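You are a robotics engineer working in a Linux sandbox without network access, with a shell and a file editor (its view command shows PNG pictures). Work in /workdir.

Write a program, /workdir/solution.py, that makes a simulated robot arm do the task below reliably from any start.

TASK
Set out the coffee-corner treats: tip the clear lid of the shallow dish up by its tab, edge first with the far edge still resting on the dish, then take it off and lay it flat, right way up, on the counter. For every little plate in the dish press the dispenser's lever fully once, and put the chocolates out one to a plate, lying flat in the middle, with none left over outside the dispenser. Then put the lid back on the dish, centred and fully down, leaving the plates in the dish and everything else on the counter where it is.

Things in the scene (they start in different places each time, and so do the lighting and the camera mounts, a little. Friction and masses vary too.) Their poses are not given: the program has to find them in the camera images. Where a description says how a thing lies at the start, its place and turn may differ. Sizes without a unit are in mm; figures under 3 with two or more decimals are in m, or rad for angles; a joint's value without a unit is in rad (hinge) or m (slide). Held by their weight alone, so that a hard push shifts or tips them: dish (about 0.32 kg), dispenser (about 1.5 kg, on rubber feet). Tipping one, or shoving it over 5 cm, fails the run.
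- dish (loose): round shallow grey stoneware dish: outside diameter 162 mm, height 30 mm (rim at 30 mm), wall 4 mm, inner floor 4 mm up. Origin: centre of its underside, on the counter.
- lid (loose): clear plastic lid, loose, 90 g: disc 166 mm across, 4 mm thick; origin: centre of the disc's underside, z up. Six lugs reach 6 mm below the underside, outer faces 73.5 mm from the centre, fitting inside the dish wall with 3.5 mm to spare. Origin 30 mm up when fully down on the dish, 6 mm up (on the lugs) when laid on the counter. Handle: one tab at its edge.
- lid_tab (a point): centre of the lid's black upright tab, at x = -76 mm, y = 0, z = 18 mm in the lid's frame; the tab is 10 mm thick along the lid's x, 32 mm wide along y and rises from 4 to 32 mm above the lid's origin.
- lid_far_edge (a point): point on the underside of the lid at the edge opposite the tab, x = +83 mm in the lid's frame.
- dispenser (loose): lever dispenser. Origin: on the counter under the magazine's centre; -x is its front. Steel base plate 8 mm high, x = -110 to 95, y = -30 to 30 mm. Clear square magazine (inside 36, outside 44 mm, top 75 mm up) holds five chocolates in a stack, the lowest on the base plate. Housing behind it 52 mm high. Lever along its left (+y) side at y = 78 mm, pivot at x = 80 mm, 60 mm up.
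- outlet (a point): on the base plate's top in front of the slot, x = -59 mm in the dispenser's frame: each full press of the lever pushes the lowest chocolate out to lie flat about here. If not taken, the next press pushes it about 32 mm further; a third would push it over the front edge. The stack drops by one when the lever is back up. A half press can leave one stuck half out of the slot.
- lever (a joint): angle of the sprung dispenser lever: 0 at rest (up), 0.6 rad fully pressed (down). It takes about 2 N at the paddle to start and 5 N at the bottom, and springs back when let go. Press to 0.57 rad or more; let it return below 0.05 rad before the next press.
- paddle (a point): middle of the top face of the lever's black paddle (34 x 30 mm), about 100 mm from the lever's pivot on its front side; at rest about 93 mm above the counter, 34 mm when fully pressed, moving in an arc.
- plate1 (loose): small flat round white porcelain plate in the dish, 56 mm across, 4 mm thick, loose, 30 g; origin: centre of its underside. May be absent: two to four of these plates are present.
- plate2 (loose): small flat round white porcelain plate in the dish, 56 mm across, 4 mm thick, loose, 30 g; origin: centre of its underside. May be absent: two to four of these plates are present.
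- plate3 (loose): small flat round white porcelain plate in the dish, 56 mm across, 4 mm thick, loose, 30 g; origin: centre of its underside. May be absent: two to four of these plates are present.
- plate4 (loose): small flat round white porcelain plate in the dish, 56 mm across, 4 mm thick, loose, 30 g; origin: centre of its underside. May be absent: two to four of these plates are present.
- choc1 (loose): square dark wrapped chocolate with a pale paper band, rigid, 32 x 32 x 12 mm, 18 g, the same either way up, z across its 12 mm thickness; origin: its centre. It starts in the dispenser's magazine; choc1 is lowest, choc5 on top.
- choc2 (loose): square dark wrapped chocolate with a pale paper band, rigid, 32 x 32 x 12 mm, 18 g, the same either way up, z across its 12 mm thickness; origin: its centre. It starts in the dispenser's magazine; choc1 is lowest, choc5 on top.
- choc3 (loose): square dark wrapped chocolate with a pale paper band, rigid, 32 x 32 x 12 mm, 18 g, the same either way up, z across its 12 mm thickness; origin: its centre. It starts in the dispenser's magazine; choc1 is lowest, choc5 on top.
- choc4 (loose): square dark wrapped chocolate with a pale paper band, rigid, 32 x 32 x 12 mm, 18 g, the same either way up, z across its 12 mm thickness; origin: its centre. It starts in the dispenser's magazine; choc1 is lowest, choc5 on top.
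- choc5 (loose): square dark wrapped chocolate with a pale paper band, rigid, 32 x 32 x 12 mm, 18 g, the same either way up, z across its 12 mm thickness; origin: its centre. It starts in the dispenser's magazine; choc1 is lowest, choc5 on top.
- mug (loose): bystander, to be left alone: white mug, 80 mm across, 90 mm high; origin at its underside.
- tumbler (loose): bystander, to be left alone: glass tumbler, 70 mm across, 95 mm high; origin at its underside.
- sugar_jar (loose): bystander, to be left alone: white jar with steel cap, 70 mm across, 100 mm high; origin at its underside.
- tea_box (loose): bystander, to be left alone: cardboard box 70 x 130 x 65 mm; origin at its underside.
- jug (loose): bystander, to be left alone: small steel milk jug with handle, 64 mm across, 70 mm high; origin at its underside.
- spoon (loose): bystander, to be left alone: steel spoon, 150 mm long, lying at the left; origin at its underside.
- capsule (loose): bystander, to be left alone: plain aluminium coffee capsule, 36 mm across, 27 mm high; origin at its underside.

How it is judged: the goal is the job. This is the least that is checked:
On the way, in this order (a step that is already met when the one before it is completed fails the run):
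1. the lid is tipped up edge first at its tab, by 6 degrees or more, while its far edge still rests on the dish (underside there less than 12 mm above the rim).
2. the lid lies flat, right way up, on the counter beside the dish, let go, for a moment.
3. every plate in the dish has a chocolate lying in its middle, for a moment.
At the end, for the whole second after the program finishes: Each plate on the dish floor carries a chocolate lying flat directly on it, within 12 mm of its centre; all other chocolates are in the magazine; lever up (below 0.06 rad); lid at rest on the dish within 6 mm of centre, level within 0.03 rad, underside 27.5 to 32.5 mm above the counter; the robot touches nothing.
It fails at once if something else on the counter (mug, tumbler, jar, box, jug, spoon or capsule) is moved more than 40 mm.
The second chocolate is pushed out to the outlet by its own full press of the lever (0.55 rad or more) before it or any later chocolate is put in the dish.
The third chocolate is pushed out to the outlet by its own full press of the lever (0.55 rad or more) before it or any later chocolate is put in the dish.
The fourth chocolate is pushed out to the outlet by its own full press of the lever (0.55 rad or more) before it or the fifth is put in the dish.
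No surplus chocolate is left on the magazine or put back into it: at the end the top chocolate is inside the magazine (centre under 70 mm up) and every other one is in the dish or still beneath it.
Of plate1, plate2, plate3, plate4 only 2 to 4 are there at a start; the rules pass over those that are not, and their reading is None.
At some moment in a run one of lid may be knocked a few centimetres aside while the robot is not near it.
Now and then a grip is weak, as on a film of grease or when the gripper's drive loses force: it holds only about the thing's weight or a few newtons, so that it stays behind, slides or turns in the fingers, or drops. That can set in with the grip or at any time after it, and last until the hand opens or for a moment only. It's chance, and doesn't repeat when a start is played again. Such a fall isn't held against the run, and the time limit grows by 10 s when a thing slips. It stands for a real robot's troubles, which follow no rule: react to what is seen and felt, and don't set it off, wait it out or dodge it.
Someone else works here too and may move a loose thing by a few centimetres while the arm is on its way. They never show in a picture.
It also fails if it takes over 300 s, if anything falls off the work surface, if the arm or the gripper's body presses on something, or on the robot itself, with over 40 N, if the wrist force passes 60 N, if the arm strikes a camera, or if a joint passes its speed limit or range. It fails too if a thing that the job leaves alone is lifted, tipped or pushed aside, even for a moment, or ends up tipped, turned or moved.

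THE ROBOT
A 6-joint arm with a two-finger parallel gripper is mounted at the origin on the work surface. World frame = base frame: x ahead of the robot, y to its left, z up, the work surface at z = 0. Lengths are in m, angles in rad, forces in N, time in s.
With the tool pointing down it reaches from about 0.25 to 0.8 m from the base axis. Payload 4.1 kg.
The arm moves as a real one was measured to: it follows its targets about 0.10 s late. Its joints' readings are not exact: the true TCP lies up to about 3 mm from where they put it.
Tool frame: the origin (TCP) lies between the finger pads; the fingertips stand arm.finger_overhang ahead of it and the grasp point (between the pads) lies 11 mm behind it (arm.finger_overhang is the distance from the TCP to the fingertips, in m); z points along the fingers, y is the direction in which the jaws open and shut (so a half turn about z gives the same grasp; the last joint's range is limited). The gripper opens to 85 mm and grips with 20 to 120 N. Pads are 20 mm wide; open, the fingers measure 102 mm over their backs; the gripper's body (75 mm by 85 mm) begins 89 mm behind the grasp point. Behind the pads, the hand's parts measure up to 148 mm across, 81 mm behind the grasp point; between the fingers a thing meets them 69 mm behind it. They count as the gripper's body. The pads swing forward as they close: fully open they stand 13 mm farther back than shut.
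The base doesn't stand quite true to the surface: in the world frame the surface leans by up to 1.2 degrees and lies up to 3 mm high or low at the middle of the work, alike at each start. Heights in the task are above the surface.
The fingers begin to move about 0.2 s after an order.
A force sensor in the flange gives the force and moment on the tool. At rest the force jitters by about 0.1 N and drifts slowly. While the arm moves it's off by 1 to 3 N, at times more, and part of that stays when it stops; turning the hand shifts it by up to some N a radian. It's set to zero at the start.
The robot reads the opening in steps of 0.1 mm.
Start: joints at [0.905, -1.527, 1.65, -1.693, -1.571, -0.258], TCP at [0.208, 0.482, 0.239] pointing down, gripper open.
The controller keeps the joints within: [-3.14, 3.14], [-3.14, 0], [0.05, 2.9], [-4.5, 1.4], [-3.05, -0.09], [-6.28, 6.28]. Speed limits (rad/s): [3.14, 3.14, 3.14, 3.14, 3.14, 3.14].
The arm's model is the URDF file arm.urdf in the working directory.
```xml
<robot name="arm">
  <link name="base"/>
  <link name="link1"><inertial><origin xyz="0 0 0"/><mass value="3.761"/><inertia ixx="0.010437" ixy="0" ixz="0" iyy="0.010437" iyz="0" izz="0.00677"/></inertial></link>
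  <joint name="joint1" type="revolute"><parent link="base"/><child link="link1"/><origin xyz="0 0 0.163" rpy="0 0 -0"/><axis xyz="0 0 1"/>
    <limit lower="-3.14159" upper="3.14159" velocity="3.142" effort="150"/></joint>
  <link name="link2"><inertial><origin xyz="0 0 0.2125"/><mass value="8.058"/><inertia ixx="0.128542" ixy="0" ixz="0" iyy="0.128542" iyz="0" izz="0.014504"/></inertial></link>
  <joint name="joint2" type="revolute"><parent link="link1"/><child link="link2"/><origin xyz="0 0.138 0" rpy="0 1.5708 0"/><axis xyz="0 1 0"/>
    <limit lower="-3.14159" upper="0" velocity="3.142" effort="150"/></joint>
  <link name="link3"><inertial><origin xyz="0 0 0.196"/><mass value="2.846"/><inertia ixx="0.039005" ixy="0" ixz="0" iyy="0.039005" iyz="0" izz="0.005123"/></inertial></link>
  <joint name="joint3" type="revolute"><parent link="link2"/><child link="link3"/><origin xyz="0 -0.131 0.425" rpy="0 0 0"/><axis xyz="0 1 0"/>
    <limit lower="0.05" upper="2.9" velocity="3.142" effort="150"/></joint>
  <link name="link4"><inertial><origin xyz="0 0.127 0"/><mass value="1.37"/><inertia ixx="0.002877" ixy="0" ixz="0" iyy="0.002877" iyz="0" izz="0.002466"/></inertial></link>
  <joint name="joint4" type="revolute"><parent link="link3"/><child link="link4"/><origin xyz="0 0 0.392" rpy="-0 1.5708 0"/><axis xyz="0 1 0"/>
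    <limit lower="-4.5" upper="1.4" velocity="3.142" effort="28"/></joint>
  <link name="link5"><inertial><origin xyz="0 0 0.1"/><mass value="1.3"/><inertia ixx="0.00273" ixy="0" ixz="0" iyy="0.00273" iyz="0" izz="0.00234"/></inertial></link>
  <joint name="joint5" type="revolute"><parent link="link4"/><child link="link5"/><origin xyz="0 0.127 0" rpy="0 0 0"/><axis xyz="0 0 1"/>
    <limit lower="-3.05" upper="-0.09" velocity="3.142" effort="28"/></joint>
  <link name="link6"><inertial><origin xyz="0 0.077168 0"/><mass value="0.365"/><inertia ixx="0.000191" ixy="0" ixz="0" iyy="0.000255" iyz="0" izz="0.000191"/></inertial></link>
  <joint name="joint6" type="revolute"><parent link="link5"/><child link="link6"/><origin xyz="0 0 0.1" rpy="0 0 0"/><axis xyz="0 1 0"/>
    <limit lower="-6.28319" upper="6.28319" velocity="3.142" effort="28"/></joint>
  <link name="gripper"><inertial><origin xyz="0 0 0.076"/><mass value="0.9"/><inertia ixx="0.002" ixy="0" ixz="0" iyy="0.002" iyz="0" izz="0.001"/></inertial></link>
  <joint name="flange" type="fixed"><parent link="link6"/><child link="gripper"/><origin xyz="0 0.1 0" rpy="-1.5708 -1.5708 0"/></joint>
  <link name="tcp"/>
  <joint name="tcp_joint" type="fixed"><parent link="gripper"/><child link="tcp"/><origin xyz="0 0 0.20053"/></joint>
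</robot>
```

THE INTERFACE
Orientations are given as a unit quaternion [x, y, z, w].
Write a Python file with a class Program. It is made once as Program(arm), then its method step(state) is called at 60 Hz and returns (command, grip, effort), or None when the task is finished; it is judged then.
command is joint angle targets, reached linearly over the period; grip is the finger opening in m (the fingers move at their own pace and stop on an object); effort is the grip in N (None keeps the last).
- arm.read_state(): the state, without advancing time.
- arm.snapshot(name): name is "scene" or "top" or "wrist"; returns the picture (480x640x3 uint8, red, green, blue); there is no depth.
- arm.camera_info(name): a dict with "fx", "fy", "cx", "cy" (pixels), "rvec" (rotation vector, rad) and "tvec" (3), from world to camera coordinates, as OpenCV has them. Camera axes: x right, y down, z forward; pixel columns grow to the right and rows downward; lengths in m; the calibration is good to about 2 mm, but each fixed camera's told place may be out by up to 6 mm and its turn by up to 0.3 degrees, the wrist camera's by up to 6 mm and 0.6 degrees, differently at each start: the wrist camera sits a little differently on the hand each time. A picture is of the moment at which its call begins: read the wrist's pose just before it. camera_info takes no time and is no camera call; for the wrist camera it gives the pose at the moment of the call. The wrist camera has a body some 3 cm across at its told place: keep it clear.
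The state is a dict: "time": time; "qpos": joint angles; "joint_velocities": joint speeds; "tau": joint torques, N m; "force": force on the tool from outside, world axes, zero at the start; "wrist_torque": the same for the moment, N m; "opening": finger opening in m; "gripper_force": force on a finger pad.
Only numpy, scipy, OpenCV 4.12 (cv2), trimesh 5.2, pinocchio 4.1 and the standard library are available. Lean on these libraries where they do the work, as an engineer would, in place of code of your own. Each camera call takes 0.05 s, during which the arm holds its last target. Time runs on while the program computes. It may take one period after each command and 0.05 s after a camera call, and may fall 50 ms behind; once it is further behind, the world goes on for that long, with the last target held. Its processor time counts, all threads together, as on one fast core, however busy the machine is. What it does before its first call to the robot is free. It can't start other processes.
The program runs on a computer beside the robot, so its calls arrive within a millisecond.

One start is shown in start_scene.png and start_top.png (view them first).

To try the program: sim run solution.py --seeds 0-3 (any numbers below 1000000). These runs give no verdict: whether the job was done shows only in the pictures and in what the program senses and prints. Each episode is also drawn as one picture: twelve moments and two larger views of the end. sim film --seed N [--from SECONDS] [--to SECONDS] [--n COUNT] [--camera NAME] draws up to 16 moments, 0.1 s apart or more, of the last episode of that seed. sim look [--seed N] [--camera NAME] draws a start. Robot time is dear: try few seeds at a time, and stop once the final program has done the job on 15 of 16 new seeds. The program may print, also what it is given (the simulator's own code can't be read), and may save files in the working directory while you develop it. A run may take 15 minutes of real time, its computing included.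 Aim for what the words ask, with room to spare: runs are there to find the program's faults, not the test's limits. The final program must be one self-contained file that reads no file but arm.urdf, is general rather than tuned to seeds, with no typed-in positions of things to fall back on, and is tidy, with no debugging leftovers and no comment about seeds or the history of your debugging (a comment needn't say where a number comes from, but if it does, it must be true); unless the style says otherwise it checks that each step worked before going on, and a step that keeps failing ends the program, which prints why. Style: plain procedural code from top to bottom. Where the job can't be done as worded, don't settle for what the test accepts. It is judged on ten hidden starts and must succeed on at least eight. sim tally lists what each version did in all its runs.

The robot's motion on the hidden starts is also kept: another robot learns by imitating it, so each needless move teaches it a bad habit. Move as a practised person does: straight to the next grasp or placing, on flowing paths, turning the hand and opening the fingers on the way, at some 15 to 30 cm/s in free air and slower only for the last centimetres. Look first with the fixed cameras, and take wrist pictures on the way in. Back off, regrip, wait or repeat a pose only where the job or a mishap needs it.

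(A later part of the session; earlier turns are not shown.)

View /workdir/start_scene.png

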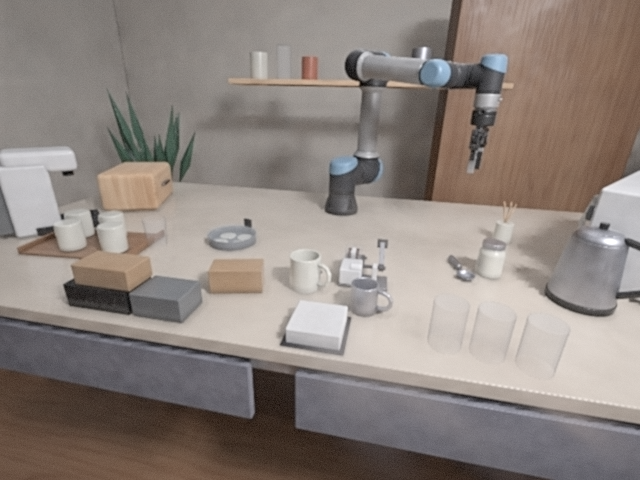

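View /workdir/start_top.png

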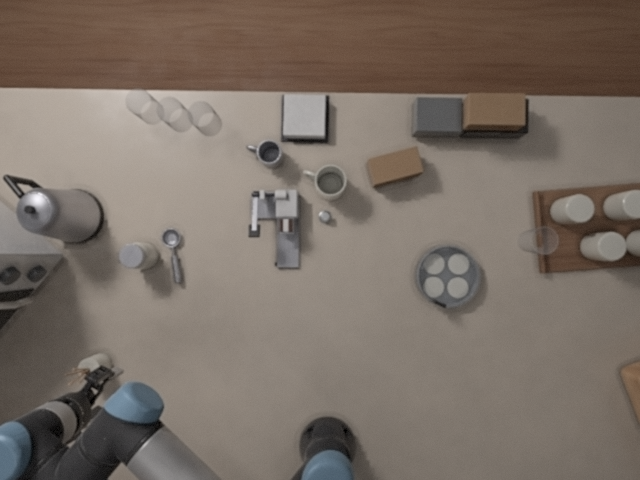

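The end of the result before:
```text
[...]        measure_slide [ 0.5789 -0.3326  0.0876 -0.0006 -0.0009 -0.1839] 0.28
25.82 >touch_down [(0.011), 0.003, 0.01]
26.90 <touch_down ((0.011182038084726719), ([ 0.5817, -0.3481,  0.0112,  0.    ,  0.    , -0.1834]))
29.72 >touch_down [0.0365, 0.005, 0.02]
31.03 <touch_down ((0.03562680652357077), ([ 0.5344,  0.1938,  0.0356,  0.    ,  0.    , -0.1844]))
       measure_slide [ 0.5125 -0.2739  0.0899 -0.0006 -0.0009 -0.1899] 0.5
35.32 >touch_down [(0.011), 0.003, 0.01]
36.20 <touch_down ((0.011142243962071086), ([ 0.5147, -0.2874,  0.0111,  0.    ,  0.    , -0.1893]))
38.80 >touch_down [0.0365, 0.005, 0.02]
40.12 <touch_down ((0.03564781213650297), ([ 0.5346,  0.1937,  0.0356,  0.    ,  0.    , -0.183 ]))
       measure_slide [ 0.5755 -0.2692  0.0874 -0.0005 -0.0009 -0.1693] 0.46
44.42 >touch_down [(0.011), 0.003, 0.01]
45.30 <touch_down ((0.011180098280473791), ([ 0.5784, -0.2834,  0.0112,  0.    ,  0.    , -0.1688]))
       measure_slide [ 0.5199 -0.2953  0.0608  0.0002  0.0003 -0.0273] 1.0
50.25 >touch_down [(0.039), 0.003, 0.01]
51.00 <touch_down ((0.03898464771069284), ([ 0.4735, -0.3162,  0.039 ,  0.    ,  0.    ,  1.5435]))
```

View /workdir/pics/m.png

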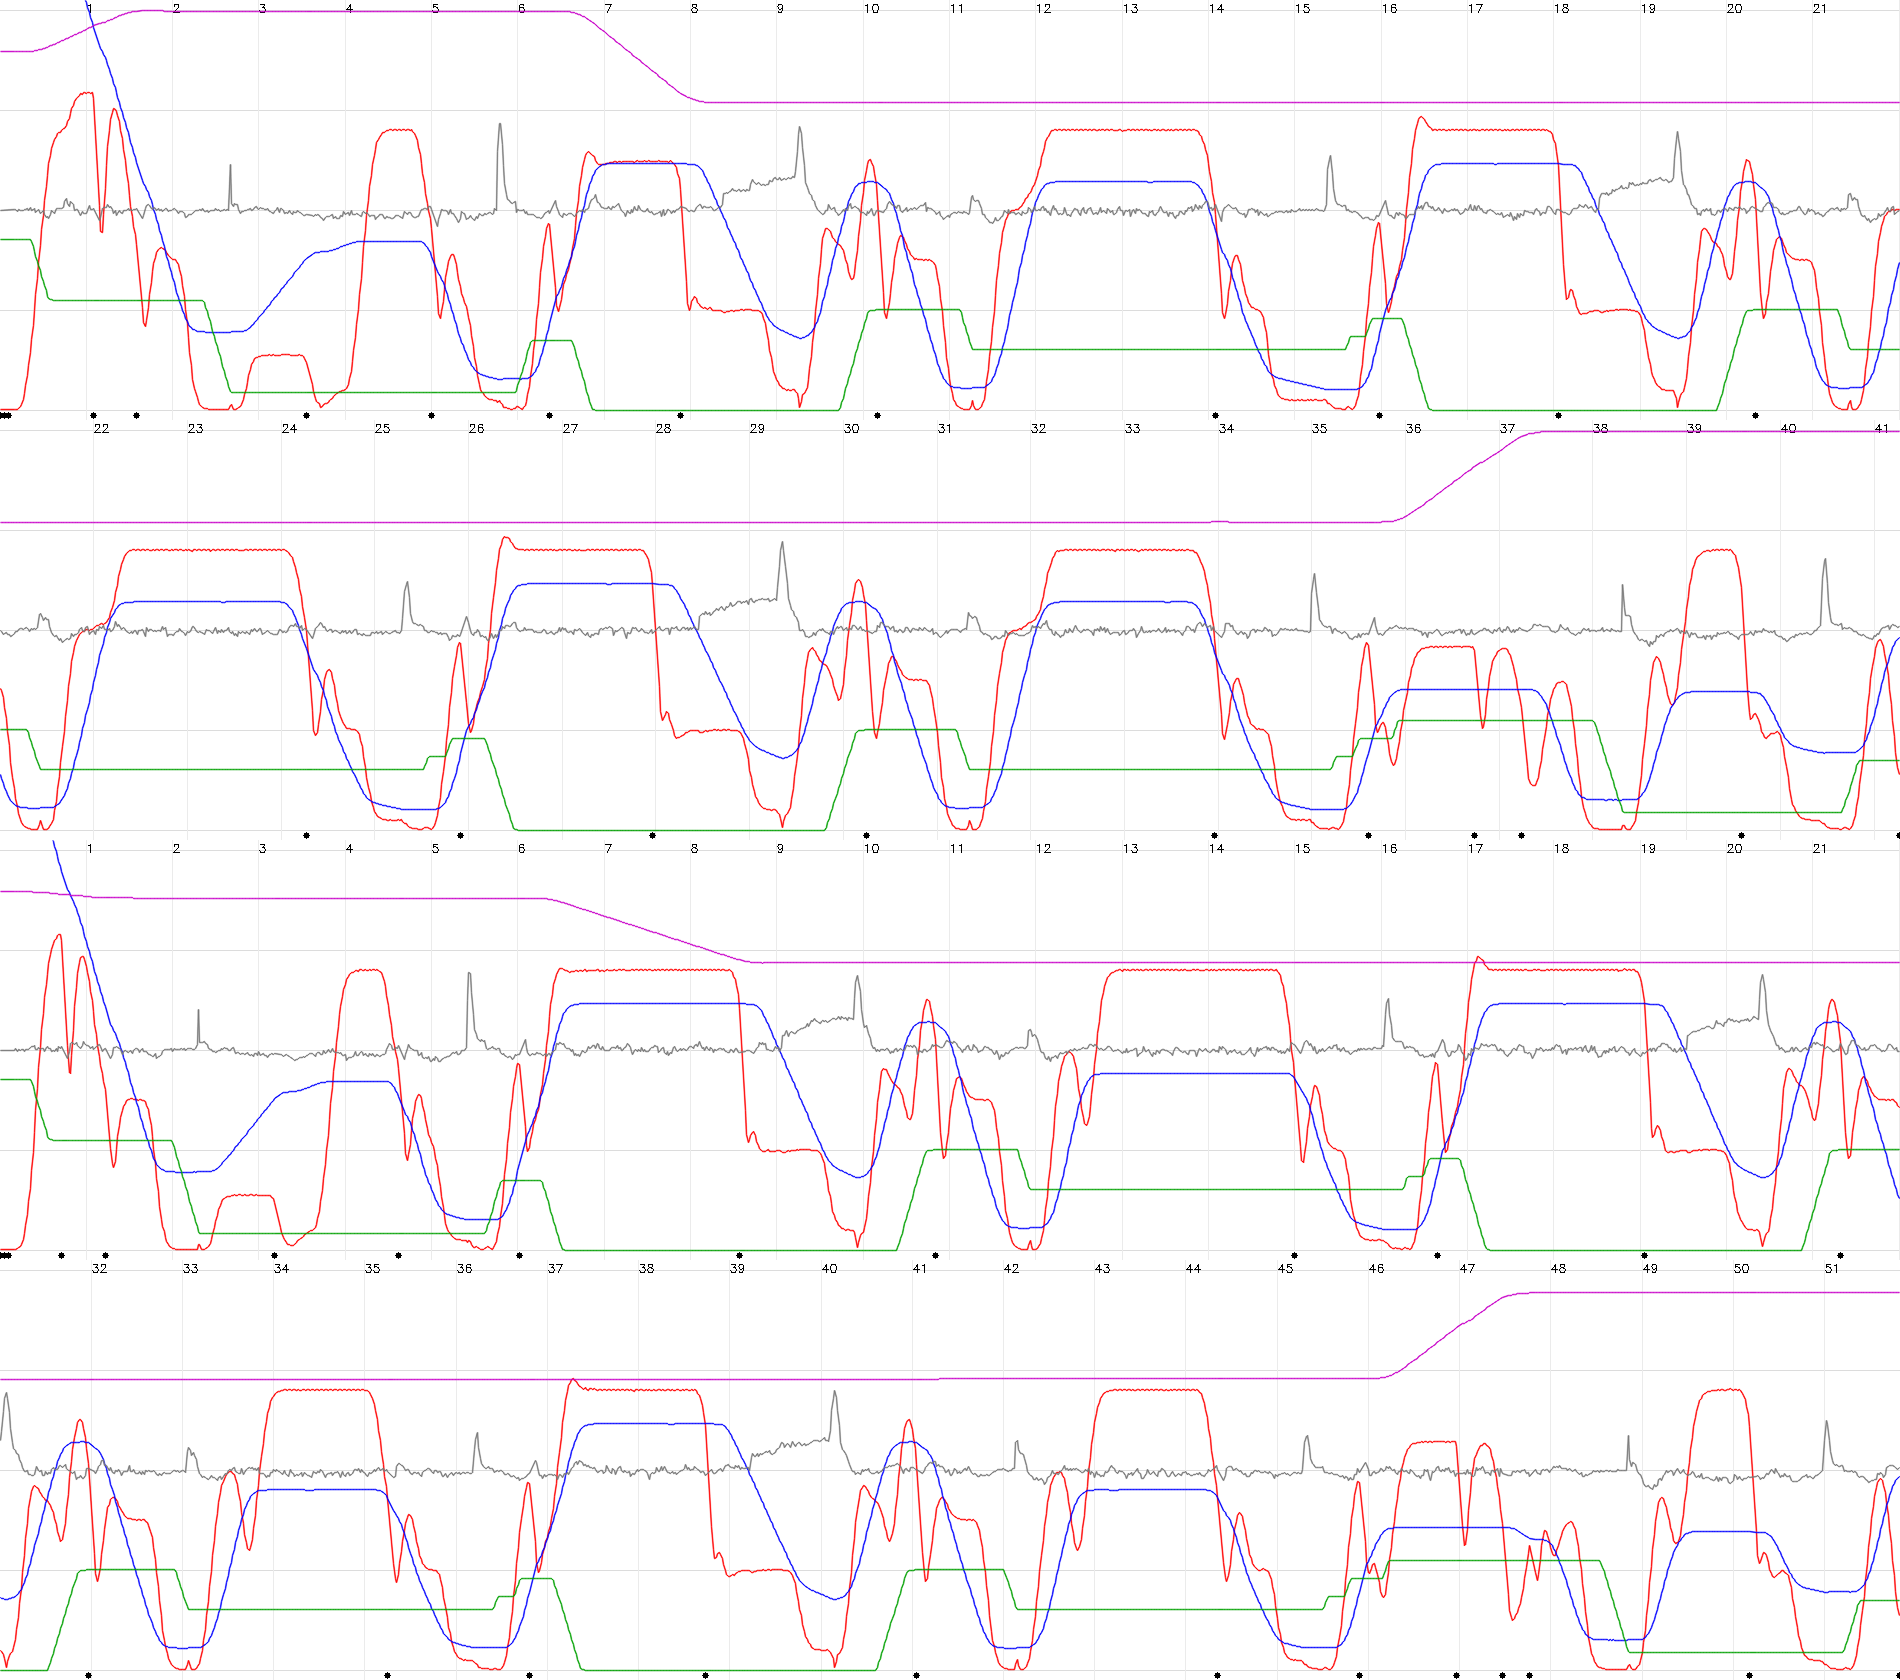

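```bash
cd /workdir/dev; cat > t10.py <<'E'
from replay import *
out=[]
for seed in (0,2,3):
    P=pictures(load(seed));so.set_up_arm(Arm({'state':P[0][0][4]}))
    for p,f in P:
        if not p[5]: continue
        robot.arm=Arm({'state':p[4],p[1]:p[2:4]});robot.held=None;robot.camera_fix=p[6];v=so.take_picture('wrist')
        h=p[5];pose=so.pose_of(v.hand@so.frame(h['in_hand']));FITS.clear();r=[]
        if h['width']>.02:
            for im,le,e in ((v.red,.015,[(-16,16,6),(-16,-16,6)]),(-v.light,.1,[(-16,16,6),(-16,-16,6)]),(v.red,.015,[(16,-16,-6),(16,16,-6)]),(-v.light,.1,[(16,-16,-6),(16,16,-6)])):
                e=so.lines_mm(*e[::-1]);q,a=so.fit_edges(v,[(im,le,e)],pose,[0,0,.01,0,0,0],(12,6,2));r.append(((pose[2]-q[2])*1e3,a))
        else:
            robot.held=so.SimpleNamespace(**h);robot.held.solid=so.TAB;so.measure_slide(v);r=[((pose[2]-FITS[-1][3][0][2])*1e3,FITS[-1][3][1])]
        print(seed,p[4]['time'],h['width'],np.round(r,1).tolist());out.append(overlay(p[2],FITS[:1],2)[430:830,380:760])
save('m.png',mosaic(out,5))
E
python3 t10.py
```

View /workdir/pics/m.png

```text
0 3.55 0.01 [[-1.9, 0.9]]
0 5.0 0.01 [[-2.0, 1.0]]
0 14.0833 0.031 [[2.8, 0.6], [2.4, 0.6], [-0.8, 0.7], [-0.3, 0.7]]
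0 24.2667 0.031 [[-0.7, 0.4], [-0.9, 0.4], [-5.1, 0.6], [-4.6, 0.6]]
0 33.9667 0.031 [[-2.1, 0.6], [-2.1, 0.6], [-9.6, 0.6], [-9.1, 0.6]]
0 39.5833 0.01 [[-2.0, 1.0]]
2 3.1833 0.01 [[-4.5, 0.8]]
2 4.6167 0.01 [[-4.5, 0.9]]
2 15.0 0.031 [[-1.4, 0.6], [-1.6, 0.5], [-12.1, 0.6], [-5.3, 0.5]]
2 25.3833 0.031 [[-1.1, 0.5], [-1.4, 0.4], [-6.0, 0.6], [-5.4, 1.0]]
2 36.05 0.031 [[4.2, 0.6], [3.8, 0.6], [-7.0, 0.6], [2.6, 0.5]]
2 46.45 0.031 [[-1.2, 0.5], [9.8, 1.0], [-5.5, 0.8], [-4.9, 0.9]]
2 52.35 0.01 [[-1.8, 1.0]]
3 5.5333 0.01 [[-19.8, 0.3]]
3 6.95 0.01 [[-19.3, 0.7]]
3 15.85 0.031 [[0.0, 0.0], [0.0, 0.0], [-7.7, 0.5], [-7.1, 0.4]]
3 25.75 0.031 [[0.0, 0.0], [0.0, 0.0], [-9.7, 0.5], [-8.9, 0.5]]
3 35.25 0.031 [[0.0, 0.0], [0.0, 0.0], [-13.0, 0.5], [-6.9, 0.3]]
3 44.35 0.031 [[0.0, 0.0], [0.0, 0.0], [-10.4, 0.5], [-10.1, 0.5]]
3 50.1833 0.01 [[-0.8, 1.0]]
```

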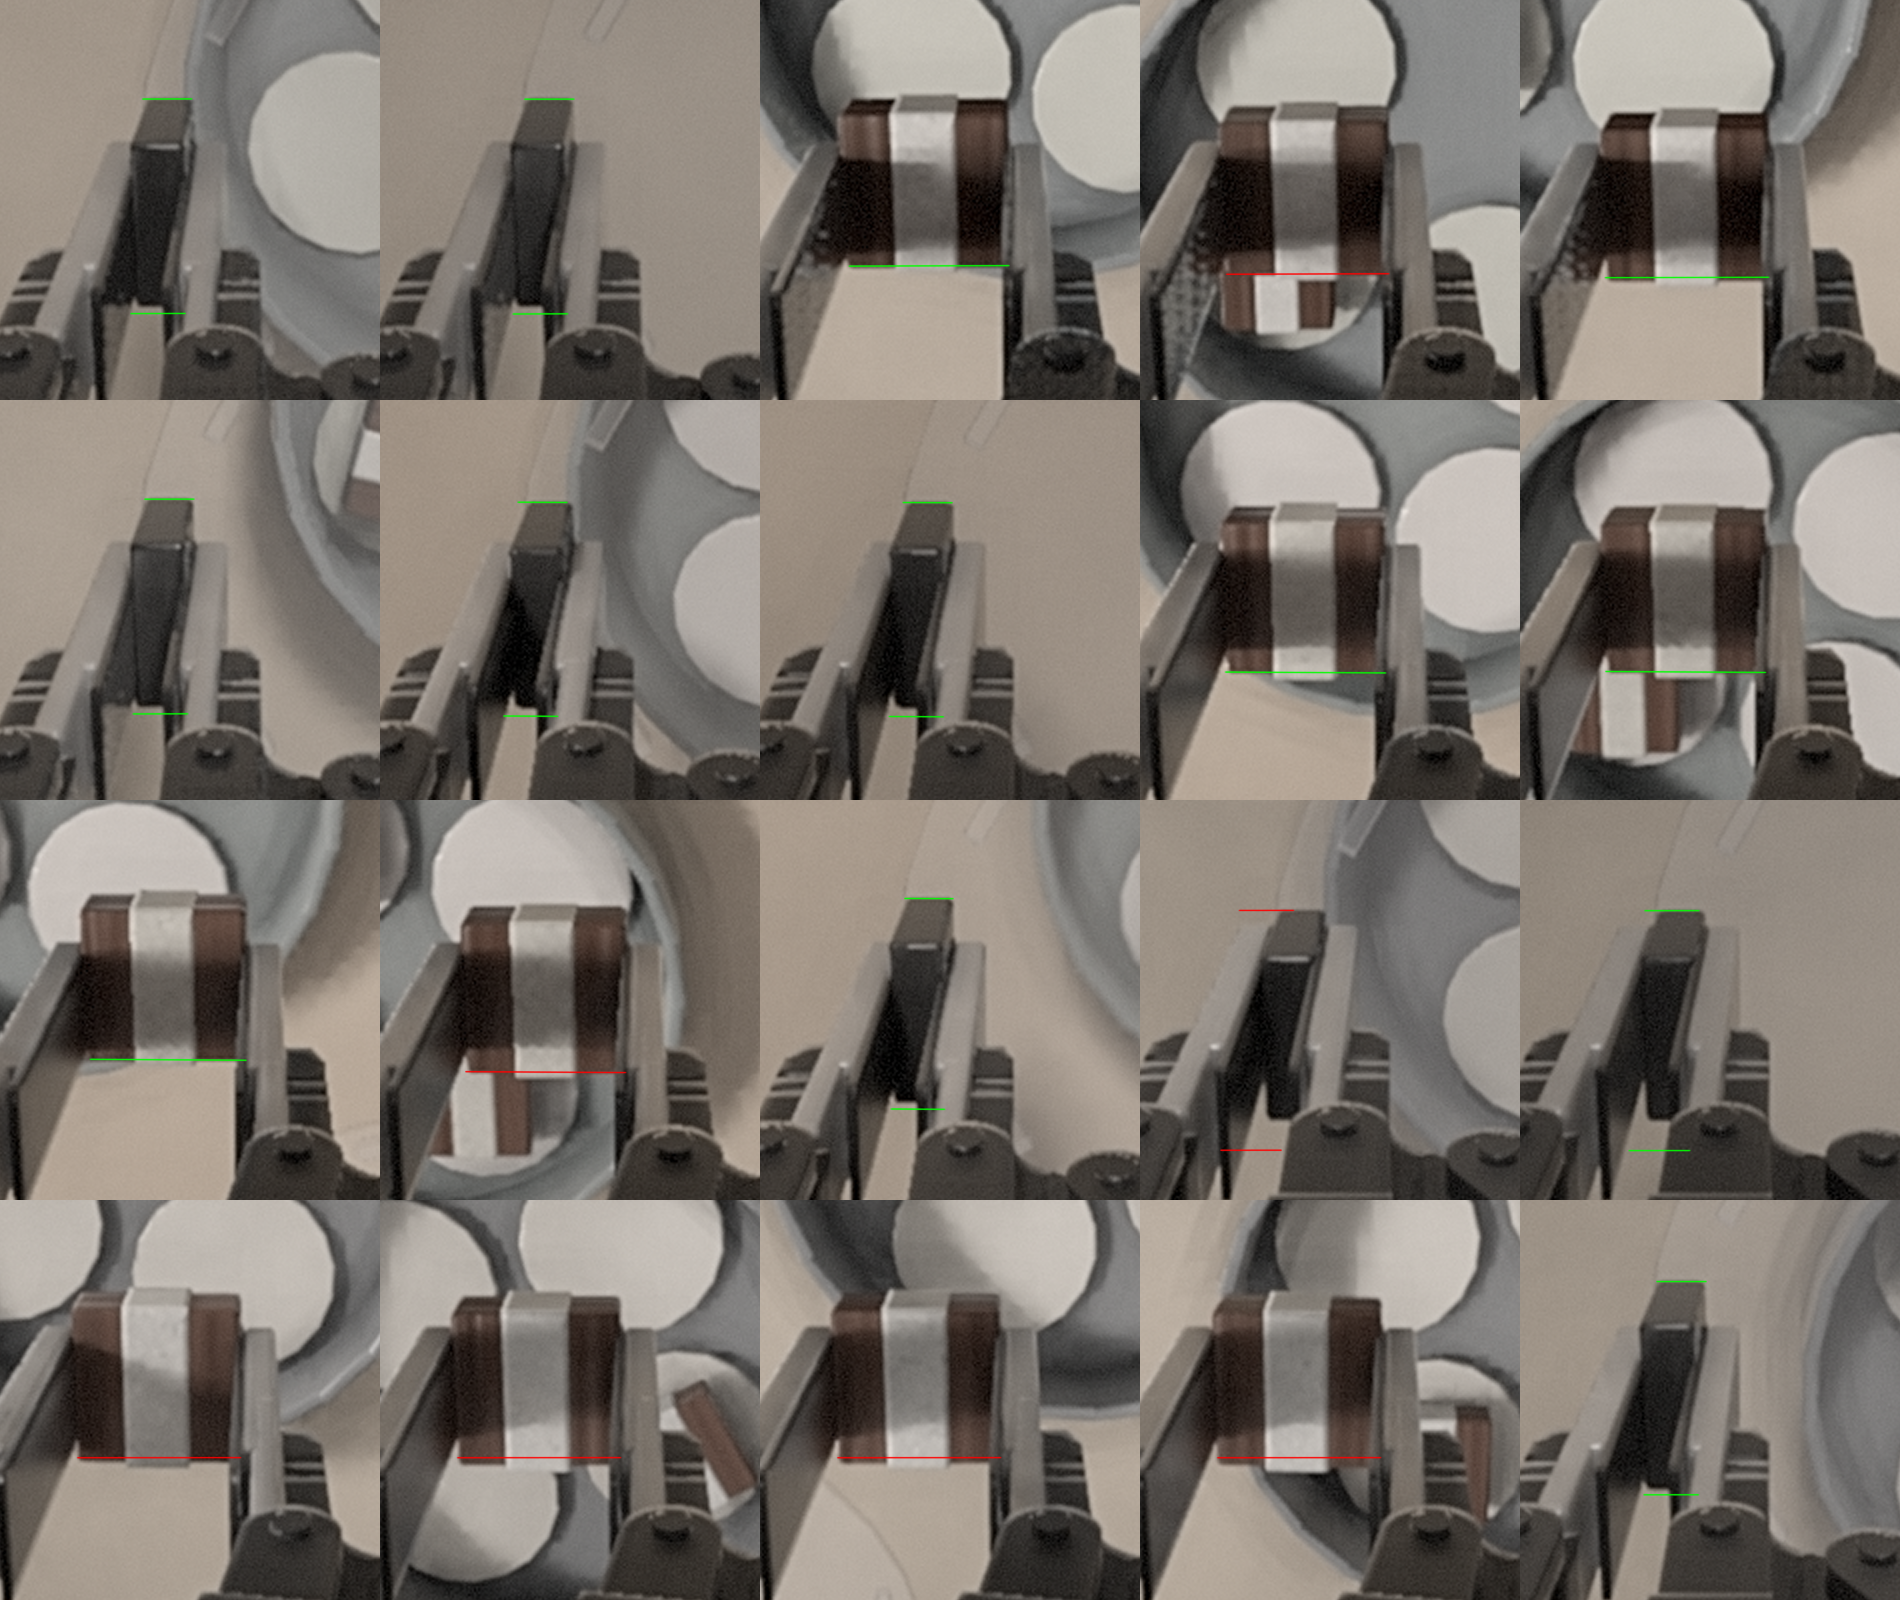

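```bash
cd /workdir; PYTHONPATH=dev python3 - <<'E'
from ed import *
between("def fit_block(","# ---------------------------------------------------------------- finding",'''def fit_block(view, image, least, solid, guess, spread, reaches, marks=()):
    """Fit a block by its top with or without each side in view: at a glancing angle a side mirrors the counter."""
    eye = np.linalg.inv(view.matrix @ frame(guess))[:3, 3]
    top, side_x, side_y = solid[:, 2] == solid[:, 2].max(), solid[:, 0] * eye[0] > 0, solid[:, 1] * eye[1] > 0
    best = guess, 0.0
    for corners in (top | side_y, top, top | side_x | side_y, top | side_x):
        fit = fit_edges(view, [(image, least, silhouette(view, solid[corners], guess)), *marks], guess, spread, reaches)
        best = max(best, fit, key=lambda fit: fit[1])
        if best[1] > 0.93:
            break
    return best


''')
rep("""    if spread[0] and np""","""    if spread[:2].all() and np""")
rep("""            robot.held.slid = measure_slide(view)
""","")
between("def measure_slide","def bluer_than",'''def tab_shift(view, axis):
    """How far the held tab is from where it is thought to be along one axis of the hand, by the foot of its end."""
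    view = SimpleNamespace(**{**vars(view), "matrix": view.matrix @ view.hand, "seen": np.ones_like(view.seen)})
    foot = placed(robot.held.in_hand, [TAB_X, 0, 0.004]) + lines_mm((16, -4, 0), (16, 4, 0))
    shift, agreement = fit_edges(view, [(-view.light, 0.1, foot)], make_pose(), 0.01 * np.eye(6)[axis], (20, 6, 2))
    return shift[axis] if agreement > 0.5 else 0.0


''')
rep("""def project(view, points):""",'''def glance():
    """A wrist picture on the move; the target runs ahead over the camera's pause so the arm keeps its pace."""
    robot.clock += CAMERA_PAUSE / 2
    yield from tick()
    robot.clock += CAMERA_PAUSE / 2
    return take_picture("wrist")


def project(view, points):''')
rep("LAG = 0.1 ","CAMERA_PAUSE = 0.05\nLAG = 0.1 ")
between("    if look_early and","    missed = False",'''    if look_early and time_left() > 1.0:
        yield from arrive(early=0.75)
        if see((yield from glance())):
            yield from tick()
            steer(aim())
''')
rep("""        yield from arrive(early=0.25)
        if see(take_picture("wrist")):""","""        yield from arrive(early=0.3)
        if see((yield from glance())):""")
rep("""            if (yield from grasp(0.01, TAB, relative(scene.tab_grip, make_pose()))):
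""","""            if (yield from grasp(0.01, TAB, relative(scene.tab_grip, make_pose()))):
                robot.held.in_hand[0] += tab_shift(take_picture("wrist"), axis=0)
""")
rep("""    yield from arrive(early=0.05)
    take_picture("wrist")
""","""    yield from arrive(early=0.15)
    check_slide((yield from glance()))
""")
rep("def tip_lid():",'''def check_slide(view):
    """Note how far the lid has slid down the fingers."""
    slid = -tab_shift(view, axis=2)
    robot.held.slid = slid if slid > 0.0015 else 0.0


def tip_lid():''')
rep("""def set_lid_down(aim, see):
    \"\"\"Carry the lid to aim(), lower it until it rests and let go; return how much too high it rested.\"\"\"
""","""def set_lid_down(aim, onto_dish):
    \"\"\"Carry the lid to aim(), lower it until it rests and let go; return how much too high it rested.\"\"\"
    def see(view):
        check_slide(view)
        return see_dish(view) if onto_dish else True

""")
rep("robot.goal[2] + 0.005, RIM","robot.goal[2] + 0.01, RIM")
rep("lambda: spot, lambda view: True)","lambda: spot, onto_dish=False)")
rep("scene.dish + turn, see_dish)","scene.dish + turn, onto_dish=True)")
rep("""if not see_lid(take_picture("wrist"), 0.03):""","""if not see_lid((yield from glance()), 0.03):""")
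rep("""if not see_choc(take_picture("wrist"), 0.02):""","""if not see_choc((yield from glance()), 0.02):""")
rep("yield from arrive(early=0.22)","yield from arrive(early=0.27)")
rep("(points[..., 0] > 0.1) & (apart(points, [0, 0]) < 0.85)","(points[..., 0] > 0) & (apart(points, [0, 0]) < 0.85)")
done()
E
cd dev; sed -i 's/ slid {robot.held.slid\*1e3:.1f}/ dx {so.tab_shift(v,0)*1e3:.1f} dz {so.tab_shift(v,2)*1e3:.1f}/; s/if robot.held: msg/if robot.held and robot.held.width<.02: msg/' replay.py; for s in 0 2 3; do python3 replay.py $s | grep -E "lid|choc|dx"; done;  python3 replay.py 1 0 62| grep -E "lid|choc|dx"
```

```text
3.55 wrist  dx 0.0 dz 0.0
5.00 wrist  dx 0.0 dz 0.0
39.58 wrist  dx 0.0 dz 0.0 dish True [440.9 279.4   0.9] 0.95 plates [429.6 289.8]
3.18 wrist  dx 0.0 dz 0.0
4.62 wrist  dx 0.0 dz 0.0
52.35 wrist  dx 0.0 dz 0.0 dish True [387.1 306.1   1.9] 0.82 plates [388.4 305.6]
5.53 wrist  dx 0.0 dz 0.0
6.95 wrist  dx 0.0 dz 0.0
50.18 wrist  dx 0.0 dz 0.0 dish True [ 549.5 -318.2    0.9] 0.90 plates [ 550.5 -318.7]
2.88 wrist  dish True [ 483.7 -293.4    4.3] 0.53 plates [ 485.3 -292.8] lid True [ 482.5 -290.6   30. ] 0.353 [0.0, 0.86, 0.0, 0.0]
3.43 wrist  dish True [ 483.7 -292.8    0.7] 0.83 plates [ 484.7 -292.6] lid True [ 481.7 -292.6   30. ] 0.362 [0.56, 0.78, 0.63, 0.61]
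3.63 wrist  dish True [ 483.5 -292.7    0.7] 0.80 plates [ 484.7 -292.2] lid True [ 481.5 -292.    30. ] 0.366 [0.57, 0.75, 0.48, 0.51]
4.87 wrist  lid True [ 482.8 -293.8   30. ] 0.346 [0.64, 0.98]
6.58 top  lid True [ 474.  -282.7   33. ] 0.353 [0.0, 0.0, 0.0, 0.0, 1.0]
7.93 wrist  dish True [ 485.9 -292.9    1.5] 0.78 plates [ 486.9 -293.2] lid True [ 483.4 -290.5   30. ] 0.399 [0.0, 0.0, 0.0, 0.0, 0.92, 0.88, 0.92, 0.0]
8.48 wrist  dish True [ 483.6 -293.     0.7] 0.79 plates [ 484.5 -292.6] lid True [ 481.9 -294.    30. ] 0.344 [0.53, 0.82, 0.65, 0.62]
8.68 wrist  dish True [ 483.4 -292.9    0.9] 0.79 plates [ 484.5 -292.3] lid True [ 481.9 -293.7   30. ] 0.344 [0.58, 0.67, 0.65, 0.6]
9.02 wrist  dish True [ 483.8 -292.9    0.5] 0.85 plates [ 484.7 -292.7] lid True [ 482.2 -294.1   30. ] 0.341 [0.52, 0.71, 0.64, 0.61]
11.85 wrist  dx 0.0 dz 0.0
13.27 wrist  lid True [ 331.8 -127.6    6. ] 0.342 [0.69, 1.0]
17.90 wrist  choc True [387.7 259.7  14. ] [0.85, 0.89, 0.77, 0.77]
23.73 wrist  choc True [ 471.3 -338.9   14. ] [0.61, 0.69, 0.56, 0.55]
28.75 wrist  choc True [387.1 259.6  14. ] [0.88, 0.82, 0.81, 0.81]
34.70 wrist  choc True [ 527.4 -306.1   14. ] [0.67, 0.75, 0.65, 0.67]
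39.62 wrist  choc True [387.  259.7  14. ] [0.88, 0.87, 0.9, 0.9]
45.00 wrist  choc True [ 439.8 -283.7   14. ] [0.74, 0.84, 0.79, 0.8]
49.82 wrist  choc True [386.8 259.8  14. ] [0.87, 0.8, 0.9, 0.9]
55.12 wrist  choc True [ 496.1 -251.2   14. ] [0.8, 0.8, 0.85, 0.83]
56.27 wrist  lid True [ 302.8 -166.5    6. ] 0.361 [0.0, 0.0, 0.0, 0.0, 0.52, 0.96]
56.53 wrist  lid True [ 302.9 -165.9    6. ] 0.364 [0.71, 1.0]
56.73 wrist  lid True [ 302.5 -165.5    6. ] 0.366 [0.92, 0.98]
57.07 wrist  lid True [ 302.6 -165.7    6. ] 0.360 [0.74, 1.0]
59.08 wrist  dx 0.0 dz 0.0 dish True [ 483.9 -292.2    0.7] 0.95 plates [ 485.4 -291.9]
60.57 wrist  dish True [ 482.8 -292.8    1.6] 0.76 plates [ 484.1 -292.3] lid True [ 483.6 -290.8   30. ] 0.365 [0.57, 0.66, 0.57, 0.44]
60.77 wrist  dish True [ 482.3 -293.     2.6] 0.82 plates [ 484.5 -292.2] lid True [ 483.8 -291.1   30. ] 0.362 [0.58, 0.71, 0.59, 0.45]
62.00 wrist  lid True [ 485.3 -292.8   30. ] 0.343 [0.68, 0.98]
```

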